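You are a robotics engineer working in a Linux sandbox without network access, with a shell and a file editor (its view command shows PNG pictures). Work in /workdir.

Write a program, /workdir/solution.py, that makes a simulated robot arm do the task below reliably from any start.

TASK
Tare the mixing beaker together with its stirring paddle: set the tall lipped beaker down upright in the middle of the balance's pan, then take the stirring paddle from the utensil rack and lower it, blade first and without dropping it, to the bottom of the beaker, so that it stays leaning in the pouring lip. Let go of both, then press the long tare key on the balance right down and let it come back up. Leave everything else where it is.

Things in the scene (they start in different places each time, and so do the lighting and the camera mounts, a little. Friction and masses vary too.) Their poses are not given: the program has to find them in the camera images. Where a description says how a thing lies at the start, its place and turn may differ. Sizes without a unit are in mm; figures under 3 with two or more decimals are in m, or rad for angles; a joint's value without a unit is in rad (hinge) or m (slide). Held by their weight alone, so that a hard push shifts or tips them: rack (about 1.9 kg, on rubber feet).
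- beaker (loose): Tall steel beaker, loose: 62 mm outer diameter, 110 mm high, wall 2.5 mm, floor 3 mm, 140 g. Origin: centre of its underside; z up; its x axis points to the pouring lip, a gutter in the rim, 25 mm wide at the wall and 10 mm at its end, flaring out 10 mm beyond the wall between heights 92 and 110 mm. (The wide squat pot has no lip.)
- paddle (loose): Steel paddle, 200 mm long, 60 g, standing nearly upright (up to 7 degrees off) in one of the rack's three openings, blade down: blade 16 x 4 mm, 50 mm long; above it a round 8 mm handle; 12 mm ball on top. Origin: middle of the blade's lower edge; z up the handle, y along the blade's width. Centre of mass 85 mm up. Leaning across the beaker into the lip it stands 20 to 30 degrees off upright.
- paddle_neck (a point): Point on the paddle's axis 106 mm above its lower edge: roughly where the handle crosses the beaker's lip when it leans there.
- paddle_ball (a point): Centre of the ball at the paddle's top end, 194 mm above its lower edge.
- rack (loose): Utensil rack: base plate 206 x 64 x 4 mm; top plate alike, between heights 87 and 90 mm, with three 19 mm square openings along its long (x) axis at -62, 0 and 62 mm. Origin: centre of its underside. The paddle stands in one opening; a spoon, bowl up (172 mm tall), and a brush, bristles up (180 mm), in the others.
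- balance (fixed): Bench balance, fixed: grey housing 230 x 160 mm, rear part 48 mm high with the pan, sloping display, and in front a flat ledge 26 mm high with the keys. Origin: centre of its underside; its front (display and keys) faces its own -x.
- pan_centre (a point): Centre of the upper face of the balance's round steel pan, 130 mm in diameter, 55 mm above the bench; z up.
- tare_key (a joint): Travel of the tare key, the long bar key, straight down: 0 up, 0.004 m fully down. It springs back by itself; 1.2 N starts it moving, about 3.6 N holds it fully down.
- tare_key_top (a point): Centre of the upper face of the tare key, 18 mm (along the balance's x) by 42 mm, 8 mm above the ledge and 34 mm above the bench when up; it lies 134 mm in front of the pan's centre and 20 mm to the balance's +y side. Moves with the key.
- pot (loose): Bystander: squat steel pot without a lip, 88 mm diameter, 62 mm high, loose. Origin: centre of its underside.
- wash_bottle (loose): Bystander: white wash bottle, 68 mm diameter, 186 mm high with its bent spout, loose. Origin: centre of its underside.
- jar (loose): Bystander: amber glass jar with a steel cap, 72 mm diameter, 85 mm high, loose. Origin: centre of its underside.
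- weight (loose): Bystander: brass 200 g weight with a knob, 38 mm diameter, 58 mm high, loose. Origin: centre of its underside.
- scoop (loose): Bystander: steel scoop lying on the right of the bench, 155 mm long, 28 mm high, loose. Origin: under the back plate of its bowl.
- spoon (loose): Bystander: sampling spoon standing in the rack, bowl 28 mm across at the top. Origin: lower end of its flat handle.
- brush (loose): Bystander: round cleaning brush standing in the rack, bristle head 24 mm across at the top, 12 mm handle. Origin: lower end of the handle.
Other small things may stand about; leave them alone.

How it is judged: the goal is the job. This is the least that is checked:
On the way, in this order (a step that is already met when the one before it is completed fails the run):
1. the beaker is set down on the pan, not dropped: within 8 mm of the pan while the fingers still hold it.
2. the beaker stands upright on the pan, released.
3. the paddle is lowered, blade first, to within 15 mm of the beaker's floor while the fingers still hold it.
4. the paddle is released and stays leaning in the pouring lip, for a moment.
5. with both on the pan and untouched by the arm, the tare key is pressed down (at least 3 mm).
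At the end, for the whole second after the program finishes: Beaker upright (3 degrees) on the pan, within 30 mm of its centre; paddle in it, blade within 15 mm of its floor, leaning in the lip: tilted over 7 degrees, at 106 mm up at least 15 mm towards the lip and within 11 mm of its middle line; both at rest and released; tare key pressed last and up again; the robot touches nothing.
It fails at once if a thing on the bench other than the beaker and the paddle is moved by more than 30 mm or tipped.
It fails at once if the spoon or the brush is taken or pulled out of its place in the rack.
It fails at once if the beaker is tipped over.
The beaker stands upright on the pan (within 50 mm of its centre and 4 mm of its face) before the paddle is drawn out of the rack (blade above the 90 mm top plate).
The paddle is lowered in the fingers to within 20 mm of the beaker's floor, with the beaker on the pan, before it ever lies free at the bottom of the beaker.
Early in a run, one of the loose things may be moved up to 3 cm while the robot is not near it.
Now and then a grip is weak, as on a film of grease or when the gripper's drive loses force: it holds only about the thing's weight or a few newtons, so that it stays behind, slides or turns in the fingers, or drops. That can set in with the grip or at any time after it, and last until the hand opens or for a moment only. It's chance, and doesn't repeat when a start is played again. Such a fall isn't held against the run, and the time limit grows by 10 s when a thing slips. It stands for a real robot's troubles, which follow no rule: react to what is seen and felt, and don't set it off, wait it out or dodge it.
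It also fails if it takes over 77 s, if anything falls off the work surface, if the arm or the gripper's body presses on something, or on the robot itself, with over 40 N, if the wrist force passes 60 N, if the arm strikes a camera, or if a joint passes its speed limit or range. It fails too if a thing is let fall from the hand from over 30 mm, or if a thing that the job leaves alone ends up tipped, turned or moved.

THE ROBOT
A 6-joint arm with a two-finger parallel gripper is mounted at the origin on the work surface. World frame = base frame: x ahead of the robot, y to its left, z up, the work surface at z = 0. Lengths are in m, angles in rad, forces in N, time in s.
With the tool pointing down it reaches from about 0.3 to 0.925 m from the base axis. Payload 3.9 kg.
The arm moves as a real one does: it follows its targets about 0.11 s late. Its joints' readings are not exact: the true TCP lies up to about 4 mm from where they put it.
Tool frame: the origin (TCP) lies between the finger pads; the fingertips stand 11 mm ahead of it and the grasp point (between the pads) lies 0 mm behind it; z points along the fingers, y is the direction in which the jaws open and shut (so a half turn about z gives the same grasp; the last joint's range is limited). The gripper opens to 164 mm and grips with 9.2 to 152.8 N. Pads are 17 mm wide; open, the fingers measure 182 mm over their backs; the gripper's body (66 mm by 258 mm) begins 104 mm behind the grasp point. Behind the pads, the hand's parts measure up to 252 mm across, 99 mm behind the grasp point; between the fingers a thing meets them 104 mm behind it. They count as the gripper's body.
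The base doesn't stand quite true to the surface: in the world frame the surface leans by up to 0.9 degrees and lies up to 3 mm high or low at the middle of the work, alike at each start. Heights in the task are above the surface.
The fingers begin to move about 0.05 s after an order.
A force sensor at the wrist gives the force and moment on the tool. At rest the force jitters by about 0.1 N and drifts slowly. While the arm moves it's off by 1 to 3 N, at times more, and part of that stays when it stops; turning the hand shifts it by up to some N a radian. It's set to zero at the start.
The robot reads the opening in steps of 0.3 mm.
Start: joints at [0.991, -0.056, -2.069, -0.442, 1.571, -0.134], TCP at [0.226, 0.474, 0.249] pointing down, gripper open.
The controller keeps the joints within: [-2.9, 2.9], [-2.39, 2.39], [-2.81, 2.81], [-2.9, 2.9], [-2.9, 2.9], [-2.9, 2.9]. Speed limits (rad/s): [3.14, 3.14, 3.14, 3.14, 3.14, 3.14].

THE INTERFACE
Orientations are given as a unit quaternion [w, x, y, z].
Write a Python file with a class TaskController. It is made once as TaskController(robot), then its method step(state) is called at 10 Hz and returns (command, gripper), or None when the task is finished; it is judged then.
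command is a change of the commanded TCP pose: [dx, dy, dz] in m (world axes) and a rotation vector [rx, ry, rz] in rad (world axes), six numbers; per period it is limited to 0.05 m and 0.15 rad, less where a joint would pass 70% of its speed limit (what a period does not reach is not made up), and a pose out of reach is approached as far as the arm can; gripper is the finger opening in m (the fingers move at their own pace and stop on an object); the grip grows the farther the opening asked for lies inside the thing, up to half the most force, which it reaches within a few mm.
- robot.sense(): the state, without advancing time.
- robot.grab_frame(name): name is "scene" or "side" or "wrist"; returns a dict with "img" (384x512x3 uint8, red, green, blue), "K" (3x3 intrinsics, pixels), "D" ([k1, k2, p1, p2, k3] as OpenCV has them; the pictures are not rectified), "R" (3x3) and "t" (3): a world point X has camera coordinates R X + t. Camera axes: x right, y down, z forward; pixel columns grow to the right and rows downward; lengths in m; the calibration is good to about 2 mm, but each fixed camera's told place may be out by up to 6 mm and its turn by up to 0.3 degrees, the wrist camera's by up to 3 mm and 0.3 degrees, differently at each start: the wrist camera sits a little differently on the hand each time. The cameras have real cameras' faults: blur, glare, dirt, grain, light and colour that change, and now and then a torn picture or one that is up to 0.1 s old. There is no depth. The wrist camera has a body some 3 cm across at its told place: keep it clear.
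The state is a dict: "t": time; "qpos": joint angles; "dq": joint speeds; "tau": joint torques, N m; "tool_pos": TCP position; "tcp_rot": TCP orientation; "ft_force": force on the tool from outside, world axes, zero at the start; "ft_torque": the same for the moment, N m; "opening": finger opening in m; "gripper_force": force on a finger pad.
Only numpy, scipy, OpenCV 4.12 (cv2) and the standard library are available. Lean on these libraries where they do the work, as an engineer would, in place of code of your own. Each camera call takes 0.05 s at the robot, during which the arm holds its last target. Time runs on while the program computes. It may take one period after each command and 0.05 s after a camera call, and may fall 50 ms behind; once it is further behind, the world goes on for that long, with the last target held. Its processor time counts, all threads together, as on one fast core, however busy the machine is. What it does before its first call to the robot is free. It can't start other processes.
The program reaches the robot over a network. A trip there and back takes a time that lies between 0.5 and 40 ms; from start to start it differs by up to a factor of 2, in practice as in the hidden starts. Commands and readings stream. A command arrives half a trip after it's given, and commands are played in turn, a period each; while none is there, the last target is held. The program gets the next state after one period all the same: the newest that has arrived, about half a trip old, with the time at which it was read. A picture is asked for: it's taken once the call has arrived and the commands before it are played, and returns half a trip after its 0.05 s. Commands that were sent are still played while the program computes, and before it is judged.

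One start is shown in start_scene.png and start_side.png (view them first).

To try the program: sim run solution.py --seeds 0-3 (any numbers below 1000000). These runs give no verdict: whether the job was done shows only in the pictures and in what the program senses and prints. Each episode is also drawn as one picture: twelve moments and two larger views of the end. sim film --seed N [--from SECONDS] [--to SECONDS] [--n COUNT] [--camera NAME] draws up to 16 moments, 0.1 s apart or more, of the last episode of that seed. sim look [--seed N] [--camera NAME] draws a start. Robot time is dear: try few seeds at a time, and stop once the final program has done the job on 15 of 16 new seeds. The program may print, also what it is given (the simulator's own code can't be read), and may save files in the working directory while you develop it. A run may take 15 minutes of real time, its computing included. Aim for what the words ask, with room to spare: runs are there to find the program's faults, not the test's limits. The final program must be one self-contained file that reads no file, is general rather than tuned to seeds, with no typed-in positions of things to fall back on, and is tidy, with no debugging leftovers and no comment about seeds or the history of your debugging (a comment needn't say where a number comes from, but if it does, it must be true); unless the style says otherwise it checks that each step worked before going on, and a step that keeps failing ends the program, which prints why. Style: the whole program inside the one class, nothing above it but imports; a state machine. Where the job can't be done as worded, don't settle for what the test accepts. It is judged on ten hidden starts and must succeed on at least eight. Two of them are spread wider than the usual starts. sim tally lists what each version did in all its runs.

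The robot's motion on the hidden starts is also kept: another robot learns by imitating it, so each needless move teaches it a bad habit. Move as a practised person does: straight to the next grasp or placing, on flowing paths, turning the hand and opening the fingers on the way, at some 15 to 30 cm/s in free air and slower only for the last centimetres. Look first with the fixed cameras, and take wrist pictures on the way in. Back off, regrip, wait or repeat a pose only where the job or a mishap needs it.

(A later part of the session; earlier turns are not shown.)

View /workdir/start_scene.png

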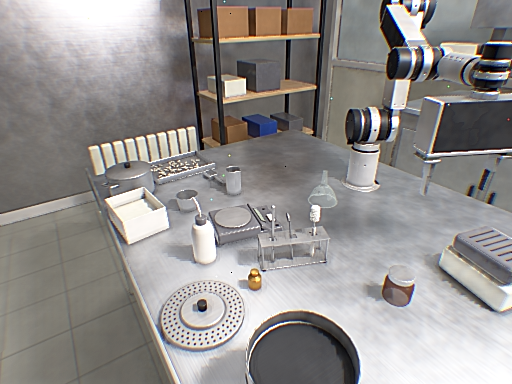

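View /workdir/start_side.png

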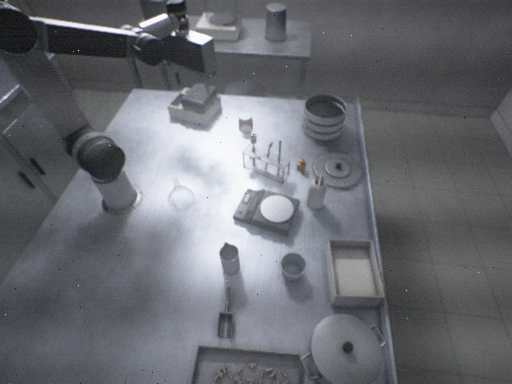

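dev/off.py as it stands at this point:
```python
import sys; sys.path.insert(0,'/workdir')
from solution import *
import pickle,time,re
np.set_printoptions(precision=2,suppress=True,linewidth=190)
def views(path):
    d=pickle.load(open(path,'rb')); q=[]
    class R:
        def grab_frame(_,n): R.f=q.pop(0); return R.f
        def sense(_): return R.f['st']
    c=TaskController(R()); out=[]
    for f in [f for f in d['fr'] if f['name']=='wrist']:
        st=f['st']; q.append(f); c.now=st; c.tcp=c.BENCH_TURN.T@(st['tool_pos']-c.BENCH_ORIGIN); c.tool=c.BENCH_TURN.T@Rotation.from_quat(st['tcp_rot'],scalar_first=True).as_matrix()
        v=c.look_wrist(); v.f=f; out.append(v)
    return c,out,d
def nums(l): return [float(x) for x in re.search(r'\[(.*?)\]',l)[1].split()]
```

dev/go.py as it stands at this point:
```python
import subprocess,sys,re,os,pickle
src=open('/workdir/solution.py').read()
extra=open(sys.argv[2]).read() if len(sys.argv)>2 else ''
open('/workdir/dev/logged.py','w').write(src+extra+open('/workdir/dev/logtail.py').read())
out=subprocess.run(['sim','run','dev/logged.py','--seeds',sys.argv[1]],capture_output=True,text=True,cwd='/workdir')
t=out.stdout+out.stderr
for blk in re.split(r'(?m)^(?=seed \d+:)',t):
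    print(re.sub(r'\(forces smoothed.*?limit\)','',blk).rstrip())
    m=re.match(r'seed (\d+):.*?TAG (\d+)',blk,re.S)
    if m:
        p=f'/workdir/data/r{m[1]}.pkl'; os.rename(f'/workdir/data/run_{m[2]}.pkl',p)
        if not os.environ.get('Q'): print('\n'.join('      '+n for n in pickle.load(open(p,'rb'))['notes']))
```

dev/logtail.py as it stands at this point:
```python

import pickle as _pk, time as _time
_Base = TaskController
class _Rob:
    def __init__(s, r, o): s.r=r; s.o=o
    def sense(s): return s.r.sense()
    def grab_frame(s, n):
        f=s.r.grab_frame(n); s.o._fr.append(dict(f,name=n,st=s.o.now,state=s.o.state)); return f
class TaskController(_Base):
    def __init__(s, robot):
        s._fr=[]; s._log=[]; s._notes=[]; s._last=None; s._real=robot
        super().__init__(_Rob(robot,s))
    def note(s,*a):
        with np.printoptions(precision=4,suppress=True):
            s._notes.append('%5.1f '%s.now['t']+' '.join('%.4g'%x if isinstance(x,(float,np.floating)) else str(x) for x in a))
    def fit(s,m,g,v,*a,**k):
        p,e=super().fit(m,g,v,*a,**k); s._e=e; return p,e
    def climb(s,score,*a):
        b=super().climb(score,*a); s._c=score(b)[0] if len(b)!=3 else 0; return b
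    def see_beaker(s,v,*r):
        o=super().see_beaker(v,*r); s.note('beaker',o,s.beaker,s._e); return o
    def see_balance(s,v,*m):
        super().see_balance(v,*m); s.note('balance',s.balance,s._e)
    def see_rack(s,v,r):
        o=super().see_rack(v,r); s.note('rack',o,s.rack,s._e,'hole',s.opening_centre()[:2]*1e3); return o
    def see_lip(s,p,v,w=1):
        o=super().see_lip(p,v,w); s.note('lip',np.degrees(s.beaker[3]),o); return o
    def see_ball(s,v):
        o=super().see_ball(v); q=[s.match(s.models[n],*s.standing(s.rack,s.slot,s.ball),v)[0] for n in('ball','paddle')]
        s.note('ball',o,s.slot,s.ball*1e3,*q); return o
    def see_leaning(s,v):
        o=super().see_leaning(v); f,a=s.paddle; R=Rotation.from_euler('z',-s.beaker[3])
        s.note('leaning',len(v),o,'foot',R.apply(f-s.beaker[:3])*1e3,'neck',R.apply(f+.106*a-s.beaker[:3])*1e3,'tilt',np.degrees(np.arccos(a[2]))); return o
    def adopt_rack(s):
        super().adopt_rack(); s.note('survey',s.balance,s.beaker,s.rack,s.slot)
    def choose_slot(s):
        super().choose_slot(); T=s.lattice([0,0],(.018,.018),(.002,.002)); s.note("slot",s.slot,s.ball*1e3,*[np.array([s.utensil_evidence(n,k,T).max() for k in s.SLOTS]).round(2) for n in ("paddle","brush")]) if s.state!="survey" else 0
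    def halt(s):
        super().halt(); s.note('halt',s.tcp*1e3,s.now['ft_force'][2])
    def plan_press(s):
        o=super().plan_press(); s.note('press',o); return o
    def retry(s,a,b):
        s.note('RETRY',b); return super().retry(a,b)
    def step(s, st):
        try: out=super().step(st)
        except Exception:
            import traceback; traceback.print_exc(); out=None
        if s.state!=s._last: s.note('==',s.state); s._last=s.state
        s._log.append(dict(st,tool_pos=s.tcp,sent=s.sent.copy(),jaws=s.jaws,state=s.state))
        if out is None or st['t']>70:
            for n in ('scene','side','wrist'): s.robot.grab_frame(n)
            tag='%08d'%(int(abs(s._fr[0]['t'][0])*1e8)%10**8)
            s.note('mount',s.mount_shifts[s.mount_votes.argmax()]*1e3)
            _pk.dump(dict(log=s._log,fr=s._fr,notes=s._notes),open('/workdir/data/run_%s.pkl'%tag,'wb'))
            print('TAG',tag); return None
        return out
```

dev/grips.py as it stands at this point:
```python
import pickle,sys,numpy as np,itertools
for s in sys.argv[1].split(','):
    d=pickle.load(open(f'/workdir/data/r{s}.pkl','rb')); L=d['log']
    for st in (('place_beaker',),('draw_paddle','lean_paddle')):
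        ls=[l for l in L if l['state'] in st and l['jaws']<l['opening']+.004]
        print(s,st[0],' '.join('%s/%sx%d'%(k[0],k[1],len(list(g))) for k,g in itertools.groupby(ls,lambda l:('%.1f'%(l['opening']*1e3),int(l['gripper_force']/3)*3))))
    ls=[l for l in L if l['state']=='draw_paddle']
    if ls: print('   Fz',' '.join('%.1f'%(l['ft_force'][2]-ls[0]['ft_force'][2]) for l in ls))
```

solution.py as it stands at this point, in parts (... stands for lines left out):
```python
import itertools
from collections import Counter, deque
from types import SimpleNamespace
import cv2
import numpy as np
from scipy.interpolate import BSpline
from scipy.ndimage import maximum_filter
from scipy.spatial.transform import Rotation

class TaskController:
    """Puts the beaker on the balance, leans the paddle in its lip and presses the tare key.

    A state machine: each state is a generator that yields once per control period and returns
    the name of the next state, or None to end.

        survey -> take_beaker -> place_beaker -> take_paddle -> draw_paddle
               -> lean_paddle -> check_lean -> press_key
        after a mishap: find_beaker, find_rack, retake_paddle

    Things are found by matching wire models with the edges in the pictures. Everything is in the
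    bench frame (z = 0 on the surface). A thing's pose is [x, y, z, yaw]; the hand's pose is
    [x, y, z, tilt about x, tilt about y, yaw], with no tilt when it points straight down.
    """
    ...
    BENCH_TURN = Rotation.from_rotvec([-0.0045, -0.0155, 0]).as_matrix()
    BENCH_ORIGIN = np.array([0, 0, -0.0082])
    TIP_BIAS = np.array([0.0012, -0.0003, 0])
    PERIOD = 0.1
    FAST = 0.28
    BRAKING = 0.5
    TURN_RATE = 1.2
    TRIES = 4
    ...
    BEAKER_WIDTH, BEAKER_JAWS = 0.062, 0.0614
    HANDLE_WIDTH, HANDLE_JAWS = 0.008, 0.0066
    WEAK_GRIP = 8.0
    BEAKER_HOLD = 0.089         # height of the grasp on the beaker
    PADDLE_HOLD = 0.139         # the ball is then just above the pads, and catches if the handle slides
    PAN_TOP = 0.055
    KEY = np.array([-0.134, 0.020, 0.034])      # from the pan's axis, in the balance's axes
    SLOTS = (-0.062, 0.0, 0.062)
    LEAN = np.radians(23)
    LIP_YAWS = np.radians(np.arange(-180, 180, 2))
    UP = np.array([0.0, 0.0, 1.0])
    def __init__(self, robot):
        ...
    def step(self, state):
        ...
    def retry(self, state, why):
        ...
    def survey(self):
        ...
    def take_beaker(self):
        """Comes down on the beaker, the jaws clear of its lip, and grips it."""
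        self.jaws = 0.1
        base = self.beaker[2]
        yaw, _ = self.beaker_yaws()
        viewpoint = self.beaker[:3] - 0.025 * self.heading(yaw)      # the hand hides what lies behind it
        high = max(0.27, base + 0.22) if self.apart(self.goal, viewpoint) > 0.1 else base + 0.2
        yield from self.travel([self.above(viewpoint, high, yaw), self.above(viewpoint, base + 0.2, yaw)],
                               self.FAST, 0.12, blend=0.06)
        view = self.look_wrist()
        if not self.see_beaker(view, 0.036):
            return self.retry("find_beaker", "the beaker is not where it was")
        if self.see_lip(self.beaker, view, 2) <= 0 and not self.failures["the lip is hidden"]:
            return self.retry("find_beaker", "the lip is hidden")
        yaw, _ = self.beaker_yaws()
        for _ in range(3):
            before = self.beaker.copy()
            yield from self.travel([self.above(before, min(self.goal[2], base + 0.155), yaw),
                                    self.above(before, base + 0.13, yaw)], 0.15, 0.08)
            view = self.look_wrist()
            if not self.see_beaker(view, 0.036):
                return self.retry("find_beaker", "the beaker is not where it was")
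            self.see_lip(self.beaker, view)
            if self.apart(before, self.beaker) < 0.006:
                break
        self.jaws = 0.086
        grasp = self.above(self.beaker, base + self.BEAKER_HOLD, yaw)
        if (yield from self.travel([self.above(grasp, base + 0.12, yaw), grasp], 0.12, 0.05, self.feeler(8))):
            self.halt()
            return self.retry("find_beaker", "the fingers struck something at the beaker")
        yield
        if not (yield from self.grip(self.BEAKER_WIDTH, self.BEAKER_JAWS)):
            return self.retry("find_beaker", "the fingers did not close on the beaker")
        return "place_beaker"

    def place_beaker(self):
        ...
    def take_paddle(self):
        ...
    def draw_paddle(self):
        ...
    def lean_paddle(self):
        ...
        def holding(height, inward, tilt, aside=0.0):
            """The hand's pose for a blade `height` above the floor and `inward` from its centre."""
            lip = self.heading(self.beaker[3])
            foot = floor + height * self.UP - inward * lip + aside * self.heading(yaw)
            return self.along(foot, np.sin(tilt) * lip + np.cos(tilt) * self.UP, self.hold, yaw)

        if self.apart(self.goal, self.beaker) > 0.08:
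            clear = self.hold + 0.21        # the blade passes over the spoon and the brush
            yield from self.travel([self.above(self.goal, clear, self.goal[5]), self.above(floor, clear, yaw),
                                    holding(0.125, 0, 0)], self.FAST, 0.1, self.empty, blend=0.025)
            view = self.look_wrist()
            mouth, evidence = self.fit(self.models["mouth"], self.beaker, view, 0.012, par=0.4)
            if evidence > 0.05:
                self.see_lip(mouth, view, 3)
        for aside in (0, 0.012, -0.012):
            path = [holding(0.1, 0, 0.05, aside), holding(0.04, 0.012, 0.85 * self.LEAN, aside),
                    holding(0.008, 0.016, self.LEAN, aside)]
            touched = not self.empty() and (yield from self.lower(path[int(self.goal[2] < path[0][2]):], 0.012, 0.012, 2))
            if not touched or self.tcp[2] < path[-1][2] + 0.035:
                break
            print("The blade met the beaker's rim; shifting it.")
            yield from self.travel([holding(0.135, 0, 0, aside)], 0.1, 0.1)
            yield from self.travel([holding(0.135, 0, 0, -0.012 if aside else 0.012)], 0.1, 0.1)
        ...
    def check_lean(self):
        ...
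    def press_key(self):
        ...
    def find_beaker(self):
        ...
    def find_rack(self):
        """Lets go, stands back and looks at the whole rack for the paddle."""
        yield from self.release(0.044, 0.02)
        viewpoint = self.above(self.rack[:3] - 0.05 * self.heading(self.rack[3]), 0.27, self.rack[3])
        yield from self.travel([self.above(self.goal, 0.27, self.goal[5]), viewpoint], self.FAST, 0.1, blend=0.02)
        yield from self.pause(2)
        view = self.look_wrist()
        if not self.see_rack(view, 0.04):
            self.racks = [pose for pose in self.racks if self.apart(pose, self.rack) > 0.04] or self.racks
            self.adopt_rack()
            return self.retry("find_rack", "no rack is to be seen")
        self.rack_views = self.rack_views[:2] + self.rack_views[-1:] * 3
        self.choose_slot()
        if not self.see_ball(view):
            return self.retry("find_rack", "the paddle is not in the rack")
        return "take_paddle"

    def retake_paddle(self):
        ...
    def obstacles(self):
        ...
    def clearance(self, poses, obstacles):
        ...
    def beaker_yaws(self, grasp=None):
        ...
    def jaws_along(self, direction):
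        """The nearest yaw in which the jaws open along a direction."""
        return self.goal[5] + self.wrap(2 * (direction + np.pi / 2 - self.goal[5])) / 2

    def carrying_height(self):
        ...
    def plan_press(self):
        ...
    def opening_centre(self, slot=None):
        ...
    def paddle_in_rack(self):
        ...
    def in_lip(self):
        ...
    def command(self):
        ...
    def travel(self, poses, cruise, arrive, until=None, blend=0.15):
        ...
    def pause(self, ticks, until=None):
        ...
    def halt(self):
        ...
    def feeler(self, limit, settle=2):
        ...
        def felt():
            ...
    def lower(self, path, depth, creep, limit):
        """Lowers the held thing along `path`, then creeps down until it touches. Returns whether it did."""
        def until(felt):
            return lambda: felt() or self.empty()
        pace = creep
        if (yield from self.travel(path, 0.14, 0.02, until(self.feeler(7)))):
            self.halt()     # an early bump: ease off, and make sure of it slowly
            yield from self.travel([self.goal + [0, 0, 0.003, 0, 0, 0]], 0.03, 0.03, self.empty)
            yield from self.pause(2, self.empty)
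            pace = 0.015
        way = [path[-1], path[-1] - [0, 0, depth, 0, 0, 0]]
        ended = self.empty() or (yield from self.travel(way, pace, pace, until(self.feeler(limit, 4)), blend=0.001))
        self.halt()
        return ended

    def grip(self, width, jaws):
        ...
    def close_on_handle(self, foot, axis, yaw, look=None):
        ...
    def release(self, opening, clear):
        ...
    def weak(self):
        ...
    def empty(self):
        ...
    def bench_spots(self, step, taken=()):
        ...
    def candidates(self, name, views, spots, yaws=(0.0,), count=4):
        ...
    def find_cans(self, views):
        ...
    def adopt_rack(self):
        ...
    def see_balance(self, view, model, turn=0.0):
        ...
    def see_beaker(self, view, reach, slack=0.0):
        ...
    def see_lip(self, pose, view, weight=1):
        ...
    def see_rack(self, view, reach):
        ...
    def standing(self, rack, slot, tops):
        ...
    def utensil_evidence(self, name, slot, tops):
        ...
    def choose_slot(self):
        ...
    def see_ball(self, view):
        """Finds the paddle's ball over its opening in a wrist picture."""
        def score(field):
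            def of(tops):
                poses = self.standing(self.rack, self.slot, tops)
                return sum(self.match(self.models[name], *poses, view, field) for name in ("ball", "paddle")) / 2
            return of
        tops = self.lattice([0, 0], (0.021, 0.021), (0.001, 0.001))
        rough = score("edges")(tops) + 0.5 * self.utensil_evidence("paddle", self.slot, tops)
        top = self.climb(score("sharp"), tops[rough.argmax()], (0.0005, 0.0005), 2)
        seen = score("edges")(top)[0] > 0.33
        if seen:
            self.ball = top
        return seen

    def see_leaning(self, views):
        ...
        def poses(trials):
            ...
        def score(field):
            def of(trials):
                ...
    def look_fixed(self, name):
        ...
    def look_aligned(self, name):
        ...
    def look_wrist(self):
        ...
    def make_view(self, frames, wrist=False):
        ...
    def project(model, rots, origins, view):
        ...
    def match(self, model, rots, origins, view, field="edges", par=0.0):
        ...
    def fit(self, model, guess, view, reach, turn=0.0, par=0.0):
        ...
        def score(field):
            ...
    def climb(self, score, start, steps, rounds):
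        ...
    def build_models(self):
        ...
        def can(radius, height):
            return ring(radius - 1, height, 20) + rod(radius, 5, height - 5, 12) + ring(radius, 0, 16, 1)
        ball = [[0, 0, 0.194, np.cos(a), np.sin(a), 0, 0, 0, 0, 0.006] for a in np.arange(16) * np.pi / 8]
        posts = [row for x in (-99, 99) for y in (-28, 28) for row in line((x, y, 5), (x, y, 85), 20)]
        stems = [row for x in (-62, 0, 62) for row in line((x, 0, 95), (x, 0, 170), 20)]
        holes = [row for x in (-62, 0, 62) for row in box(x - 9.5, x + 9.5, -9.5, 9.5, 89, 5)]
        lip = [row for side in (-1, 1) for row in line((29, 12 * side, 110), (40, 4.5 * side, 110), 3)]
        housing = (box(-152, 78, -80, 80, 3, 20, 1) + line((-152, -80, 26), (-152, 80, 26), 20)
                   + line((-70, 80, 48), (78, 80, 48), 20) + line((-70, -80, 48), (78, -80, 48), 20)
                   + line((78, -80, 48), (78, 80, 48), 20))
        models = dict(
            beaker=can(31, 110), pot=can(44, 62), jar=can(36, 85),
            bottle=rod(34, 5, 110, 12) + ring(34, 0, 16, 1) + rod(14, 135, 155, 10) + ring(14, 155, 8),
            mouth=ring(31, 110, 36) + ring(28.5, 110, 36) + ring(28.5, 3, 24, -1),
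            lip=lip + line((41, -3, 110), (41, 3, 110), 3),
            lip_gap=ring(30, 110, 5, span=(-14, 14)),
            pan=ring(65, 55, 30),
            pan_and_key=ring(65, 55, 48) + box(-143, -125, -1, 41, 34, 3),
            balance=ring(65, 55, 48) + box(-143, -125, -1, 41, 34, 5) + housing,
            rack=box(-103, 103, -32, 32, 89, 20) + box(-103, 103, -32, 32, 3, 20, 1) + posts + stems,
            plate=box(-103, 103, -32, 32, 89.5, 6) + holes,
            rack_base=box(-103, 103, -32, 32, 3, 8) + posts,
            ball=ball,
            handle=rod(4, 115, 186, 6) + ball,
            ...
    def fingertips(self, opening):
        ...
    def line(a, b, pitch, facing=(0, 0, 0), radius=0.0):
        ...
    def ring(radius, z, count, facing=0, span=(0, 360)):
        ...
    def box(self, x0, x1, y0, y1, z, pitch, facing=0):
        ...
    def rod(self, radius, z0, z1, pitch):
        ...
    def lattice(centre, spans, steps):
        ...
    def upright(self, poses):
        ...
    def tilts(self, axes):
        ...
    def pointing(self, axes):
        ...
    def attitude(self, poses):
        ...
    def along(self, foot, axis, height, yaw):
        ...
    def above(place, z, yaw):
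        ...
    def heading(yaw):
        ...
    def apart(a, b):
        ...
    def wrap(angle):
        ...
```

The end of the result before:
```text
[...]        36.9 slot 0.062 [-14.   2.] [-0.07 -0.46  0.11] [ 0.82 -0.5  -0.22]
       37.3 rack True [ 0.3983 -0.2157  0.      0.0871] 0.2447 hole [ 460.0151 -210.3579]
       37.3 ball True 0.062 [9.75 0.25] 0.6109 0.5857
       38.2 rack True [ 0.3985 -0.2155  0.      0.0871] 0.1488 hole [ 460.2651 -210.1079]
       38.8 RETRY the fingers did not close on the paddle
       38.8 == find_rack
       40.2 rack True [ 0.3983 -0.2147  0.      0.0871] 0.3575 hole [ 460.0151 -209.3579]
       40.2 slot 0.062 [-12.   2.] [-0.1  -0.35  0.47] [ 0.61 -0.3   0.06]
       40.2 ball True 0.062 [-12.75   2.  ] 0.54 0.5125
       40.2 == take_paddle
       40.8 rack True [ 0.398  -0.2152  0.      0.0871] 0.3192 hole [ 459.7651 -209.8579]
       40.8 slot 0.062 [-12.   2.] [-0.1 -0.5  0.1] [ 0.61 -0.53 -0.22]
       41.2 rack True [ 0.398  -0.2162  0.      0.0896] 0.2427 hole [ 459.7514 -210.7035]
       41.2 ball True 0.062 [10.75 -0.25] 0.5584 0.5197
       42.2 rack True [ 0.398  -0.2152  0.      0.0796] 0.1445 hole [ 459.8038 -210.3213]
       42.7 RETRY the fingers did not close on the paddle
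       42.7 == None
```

```bash
cd /workdir; python3 - <<'E'
s=open('solution.py').read()
def rep(a,b):
    global s
    assert s.count(a)==1,a
    s=s.replace(a,b)
rep('''        """The nearest yaw in which the jaws open along a direction."""
        return self.goal[5] + self.wrap(2 * (direction + np.pi / 2 - self.goal[5])) / 2
''','''        """The yaw over the balance in which the jaws open along a direction, well inside the wrist's range."""
        outward = np.arctan2(self.balance[1], self.balance[0])
        return outward + self.wrap(2 * (direction + np.pi / 2 - outward)) / 2

    def round_base(self, pose):
        """The way to a pose, bowed outwards if the straight one passes too near the robot's base."""
        chord = np.linspace(self.goal, pose, 21)
        nearest = chord[np.hypot(chord[:, 0], chord[:, 1]).argmin()]
        radius = np.hypot(*nearest[:2])
        if radius > 0.33 or self.apart(nearest, pose) < 0.15 or self.apart(nearest, self.goal) < 0.15:
            return [pose]
        return [np.r_[nearest[:2] * 0.38 / radius, nearest[2:]], pose]
''')
rep('''self.travel([self.above(viewpoint, high, yaw), self.above(viewpoint, base + 0.2, yaw)],
                               self.FAST, 0.12, blend=0.06)''','''self.travel([*self.round_base(self.above(viewpoint, high, yaw)), self.above(viewpoint, base + 0.2, yaw)],
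                               self.FAST, 0.12, blend=0.06)''')
a=s.index('        pace = creep\n'); b=s.index('    def grip(')
s=s[:a]+'''
        def probe(reach, speed):
            down = self.goal - [0, 0, reach, 0, 0, 0]
            return self.empty() or (yield from self.travel([down], speed, speed, until(self.feeler(limit, 4))))
        ended = False
        if (yield from self.travel(path, 0.14, 0.02, until(self.feeler(7)))):
            self.halt()     # an early bump: ease off and make sure of it slowly
            yield from self.travel([self.goal + [0, 0, 0.003, 0, 0, 0]], 0.03, 0.03, self.empty)
            yield from self.pause(2, self.empty)
            ended = ((yield from probe(min(0.02, self.goal[2] - path[-1][2]), 0.015))
                     or (yield from self.travel(path[-1:], 0.04, 0.02, until(self.feeler(5)))))
        ended = ended or (yield from probe(depth, creep))
        self.halt()
        return ended

'''+s[b:]
rep('''            print("The blade met the beaker's rim; shifting it.")
''','''            print("The blade met the beaker's rim; shifting it.")
            self.hold = np.clip(self.tcp[2] - self.beaker[2] - 0.11, self.hold - 0.015, self.hold)
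''')
rep('''        if not self.see_ball(view):
            return self.retry("find_rack", "the paddle is not in the rack")
''','')
rep('''        view = self.look_wrist()
        if not self.see_rack(view, 0.04):''','''        if not self.see_rack(self.look_wrist(), 0.04):''')
rep('''        """Finds the paddle's ball over its opening in a wrist picture."""
''','''        """Finds the paddle's ball in a wrist picture, leaving out the rack's own edges."""
        u, v, *_ = self.project(self.models["plate"], *self.upright(self.rack), view)
        keep = np.ones(view.edges.shape[:2], np.uint8)
        for column, row in zip(u[0], v[0]):
            cv2.circle(keep, (round(column), round(row)), 2, 0, -1)
        view = SimpleNamespace(**{**vars(view), "edges": view.edges * keep[..., None], "sharp": view.sharp * keep[..., None]})

''')
rep("seen = score(\"edges\")(top)[0] > 0.33","seen = score(\"edges\")(top)[0] > 0.3")
rep('''            def of(tops):
                poses = self.standing(self.rack, self.slot, tops)
                return sum(self.match(self.models[name], *poses, view, field) for name in ("ball", "paddle")) / 2
            return of
''','''            return lambda tops: self.match(self.models["handle"], *self.standing(self.rack, self.slot, tops), view, field)
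''')
rep("            ball=ball,\n","")
open('solution.py','w').write(s)
s=open('dev/logtail.py').read()
s=s.replace("for n in('ball','paddle')]","for n in('handle',)]")
open('dev/logtail.py','w').write(s)
E
cat > dev/t8.py <<'E'
from off import *
for s in sys.argv[1].split(','):
    c,V,d=views(f'/workdir/data/r{s}.pkl'); N=d['notes']
    for i,n in enumerate(N):
        if ' ball ' in n:
            t=float(n.split()[0]); v=min(V,key=lambda v:abs(v.f['st']['t']-t))
            if v.f['state']!='take_paddle': continue
            c.rack=np.array(nums([m for m in N[:i] if ' rack True' in m][-1])); c.slot=float(n.split()[3]); c.rack_views=[(v,c.rack)]
            old=c.climb; R={}
            def cl(sc,*a):
                r=old(sc,*a); R['r']=r; return r
            om=c.match; S=[]
            def mt(m,*a,**k):
                o=om(m,*a,**k)
                if m is c.models['handle'] and len(o)>1000: S.append(o)
                return o
            c.climb=cl; c.match=mt; c.ball=np.zeros(2); o=c.see_ball(v); del c.climb,c.match
            T=c.lattice([0,0],(.021,.021),(.001,.001)); far=np.linalg.norm(T-R['r'],axis=1)>.006
            print(s,t,o,R['r']*1e3,'best %.2f rival %.2f'%(S[0][~far].max(),S[0][far].max()),T[far][S[0][far].argmax()]*1e3,'| was',n.split(None,4)[4])
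E
OMP_NUM_THREADS=1 python3 dev/t8.py 18,19,20,21,100,101,102,103,104,105
```

```text
18 11.6 True [-0.75  0.5 ] best 0.42 rival 0.34 [-7.  3.] | was [-0.25  0.5 ] 0.4022 0.6278
19 10.1 True [-4.5  0.5] best 0.44 rival 0.26 [ 6. 14.] | was [-3.75  0.75] 0.6937 0.4267
20 11.3 True [0.75 0.5 ] best 0.50 rival 0.21 [-14.  19.] | was [0.75 0.5 ] 0.5932 0.6191
21 14.3 True [-1.5  0.5] best 0.60 rival 0.28 [15. -9.] | was [-1.5  0.5] 0.7655 0.6283
100 11.4 True [-0.75 -0.25] best 0.56 rival 0.24 [ -4. -13.] | was [-1.   -0.25] 0.6318 0.72
101 7.8 True [0.5 2. ] best 0.56 rival 0.24 [ -8. -13.] | was [0.5 2. ] 0.7686 0.7005
101 33.1 False [-6.5  11.25] best 0.26 rival 0.21 [-12.   0.] | was [18. 12.] 0.09843 0.01342
Traceback (most recent call last):
  File "/workdir/dev/t8.py", line 8, in <module>
    c.rack=np.array(nums([m for m in N[:i] if ' rack True' in m][-1])); c.slot=float(n.split()[3]); c.rack_views=[(v,c.rack)]
                                                                               ~~~~~^^^^^^^^^^^^^^
ValueError: could not convert string to float: "paddle's"
```

```bash
cd /workdir; sed -i "s/if ' ball ' in n:/if n.split()[1]=='ball':/" dev/t8.py; OMP_NUM_THREADS=1 python3 dev/t8.py 101,102,103,104,105; F='press \[|mount|TAG|drawn|slot| lip |=='; python3 dev/go.py 101 dev/x_inj.py | grep -v -E "$F";  python3 dev/go.py 105 dev/x_inj2.py | grep -v -E "$F"
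```

```text
101 7.8 True [0.5 2. ] best 0.56 rival 0.24 [ -8. -13.] | was [0.5 2. ] 0.7686 0.7005
101 33.1 False [-6.5  11.25] best 0.26 rival 0.21 [-12.   0.] | was [18. 12.] 0.09843 0.01342
101 35.3 False [-12.25  -0.75] best 0.22 rival 0.25 [-6. 10.] | was [18. 10.] 0.09893 -0.001564
101 37.6 False [-11.75  -2.25] best 0.23 rival 0.25 [-6.  9.] | was [18.  8.] 0.1432 0.002133
101 39.2 False [-10.25   9.  ] best 0.28 rival 0.23 [-13.  -2.] | was [16. 10.] 0.1051 -0.03725
102 8.0 True [-1.75  0.75] best 0.45 rival 0.18 [20.  3.] | was [-1.5  1. ] 0.6156 0.5337
102 11.8 True [1.5 1.5] best 0.46 rival 0.15 [ -1. -11.] | was [1.75 1.75] 0.6192 0.5376
103 10.8 True [-1.5  0. ] best 0.55 rival 0.13 [-13.  -7.] | was [-1.25  0.25] 0.6656 0.647
104 11.6 True [-1.75  1.  ] best 0.57 rival 0.22 [ -8. -11.] | was [-1.75  1.25] 0.6783 0.6557
105 9.5 True [-2.25  1.25] best 0.45 rival 0.33 [ -5. -13.] | was [-2.    1.25] 0.573 0.5454
105 29.4 False [11.5  -0.75] best 0.12 rival 0.11 [14.  6.] | was [10.75  0.5 ] 0.6341 0.6024
105 33.3 False [11.5 -1.5] best 0.15 rival 0.12 [14.  5.] | was [10.5  -1.25] 0.6233 0.5887
105 37.3 False [11.75 -1.5 ] best 0.14 rival 0.11 [-19.   9.] | was [9.75 0.25] 0.6109 0.5857
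105 41.2 False [ 7.75 -3.25] best 0.18 rival 0.16 [15. -3.] | was [10.75 -0.25] 0.5584 0.5197

seed 101: ran (32.88 s, 0.34 s of it while the program computed)
  peaks : {'wrist_N': 31.72, 'joint_speed': 0.53}
  printed:
    The blade caught under the rack's plate; shifting it.
    The blade caught under the rack's plate; shifting it.
    The paddle does not lean in the lip; going on with retake_paddle.
    Done: beaker and paddle are on the pan and the tare key has been pressed.
1 run
        0.0 survey [0.628  0.048  0.     0.0697] [ 0.5     0.348   0.     -2.1642] [ 0.573  -0.2     0.     -0.1921] -0.062
        1.9 beaker True [ 0.5     0.35    0.     -2.1642] 0.4351
        2.6 beaker True [ 0.5     0.3508  0.     -2.1991] 0.3612
        5.1 balance [0.63   0.0517 0.     0.0697] 0.1455
        5.7 halt [631.7633  52.075  155.7779] 28.46
        6.2 beaker True [ 0.6318  0.0521  0.055  -1.7562] 0.2693
        7.5 rack True [ 0.5743 -0.1945  0.     -0.2196] 0.1887 hole [ 513.7387 -180.9952]
        8.0 rack True [ 0.5733 -0.1952  0.     -0.2246] 0.295 hole [ 512.807  -181.4428]
        8.0 ball True -0.062 [0.5  1.75] 0.7123
        8.9 rack True [ 0.5747 -0.1952  0.     -0.2321] 0.3039 hole [ 514.4122 -180.9899]
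       10.3 halt [ 512.5832 -177.1295  177.9179] -14.53
       11.3 halt [ 512.7536 -175.6237  177.6262] -14.93
       16.5 halt [593.7204  52.9554 189.5217] 1.564
       19.1 balance [0.6297 0.0532 0.     0.0597] 0.4106
       19.1 leaning 1 0.4235 foot [-8.908  25.8002  4.    ] neck [  1.3169 -18.602   99.7074] tilt 25.46
       19.5 balance [0.63   0.0535 0.     0.0597] 0.356
       19.5 beaker True [ 0.6318  0.0521  0.055  -1.7562] 0.158
       19.5 leaning 3 0.7165 foot [-7.3107 19.9951  4.    ] neck [  1.7988 -20.7708 101.4226] tilt 23.21
       19.5 RETRY the paddle does not lean in the lip
       26.6 halt [625.4313  14.6839 185.4592] 6.516
       28.5 balance [0.63   0.053  0.     0.0597] 0.3983
       28.5 leaning 1 0.625 foot [-25.6158  -9.8909   4.    ] neck [26.7366 -0.7483 95.715 ] tilt 30.09
       30.7 halt [495.4958  65.332   41.2407] 13.66

seed 105: ran (33.27 s, 0.65 s of it while the program computed)
  peaks : {'wrist_N': 17.3, 'joint_speed': 0.39}
  printed:
    The paddle is not in the beaker; going on with find_rack.
    The paddle's ball is not to be seen; going on with find_rack.
    The paddle's ball is not to be seen; going on with find_rack.
    The paddle's ball is not to be seen; going on with find_rack.
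    Giving up after 4 tries: the paddle's ball is not to be seen.
1 run
        0.0 survey [0.598 0.106 0.    0.   ] [ 0.506   0.278   0.     -2.8972] [ 0.393  -0.228   0.      0.1571] 0.062
        2.2 beaker True [ 0.5233  0.3088  0.     -2.8972] 0.4745
        3.0 beaker True [ 0.5223  0.308   0.     -2.9671] 0.3911
        5.6 balance [0.603  0.1153 0.     0.    ] 0.2044
        6.8 halt [603.4922 115.6073 144.8769] 6.704
        7.4 beaker True [ 0.6035  0.1156  0.055  -4.4417] 0.2409
        9.0 rack True [ 0.399  -0.2177  0.      0.1146] 0.1628 hole [ 460.5935 -210.6616]
        9.6 rack True [ 0.3985 -0.217   0.      0.0996] 0.1064 hole [ 460.1929 -210.8363]
        9.6 ball True 0.062 [-2.   1.5] 0.5186
       10.5 rack True [ 0.398  -0.2135  0.      0.0596] 0.1329 hole [ 459.89   -209.8082]
       14.6 halt [631.229  131.1135 302.088 ] 22.8
       19.7 halt [620.3964 160.618  185.4281] -1.608
       21.6 balance [0.6045 0.1158 0.     0.0175] 0.4105
       21.6 leaning 1 0.1536 foot [ 18.7648 -10.9147   4.    ] neck [ 21.2672  11.242  107.6283] tilt 12.14
       22.0 balance [0.6043 0.116  0.     0.0175] 0.3844
       22.0 beaker True [ 0.6035  0.1156  0.055  -4.4417] 0.3925
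       22.0 leaning 3 -0.0997 foot [13.6517 -6.9015  4.    ] neck [ 17.1761  16.0969 107.415 ] tilt 12.68
       22.0 RETRY the paddle is not in the beaker
       24.7 rack True [ 0.398  -0.215   0.      0.0796] 0.4128 hole [ 459.8038 -210.0713]
       25.2 rack True [ 0.3983 -0.2152  0.      0.0821] 0.3181 hole [ 460.0413 -210.1668]
       25.7 rack True [ 0.3983 -0.216   0.      0.0871] 0.2396 hole [ 460.0151 -210.6079]
       25.7 ball False 0.062 [-12.   2.] -0.03853
       25.7 RETRY the paddle's ball is not to be seen
       26.6 rack True [ 0.3985 -0.2147  0.      0.0846] 0.3779 hole [ 460.2784 -209.5123]
       27.2 rack True [ 0.3983 -0.2155  0.      0.0821] 0.3238 hole [ 460.0413 -210.4168]
       27.6 rack True [ 0.398  -0.2157  0.      0.0821] 0.2401 hole [ 459.7913 -210.6668]
       27.6 ball False 0.062 [-12.   2.] -0.04348
       27.6 RETRY the paddle's ball is not to be seen
       28.6 rack True [ 0.398  -0.215   0.      0.0821] 0.3635 hole [ 459.7913 -209.9168]
       29.2 rack True [ 0.3978 -0.2155  0.      0.0796] 0.32 hole [ 459.5538 -210.5713]
       29.7 rack True [ 0.3978 -0.2155  0.      0.0796] 0.2389 hole [ 459.5538 -210.5713]
       29.7 ball False 0.062 [-12.   2.] -0.03616
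       29.7 RETRY the paddle's ball is not to be seen
       30.7 rack True [ 0.398  -0.2147  0.      0.0796] 0.3786 hole [ 459.8038 -209.8213]
       31.3 rack True [ 0.3988 -0.2157  0.      0.0846] 0.3246 hole [ 460.5284 -210.5123]
       31.8 rack True [ 0.3988 -0.2152  0.      0.0721] 0.2189 hole [ 460.589  -210.7849]
       31.8 ball False 0.062 [-14.   2.] -0.04718
       31.8 RETRY the paddle's ball is not to be seen
```

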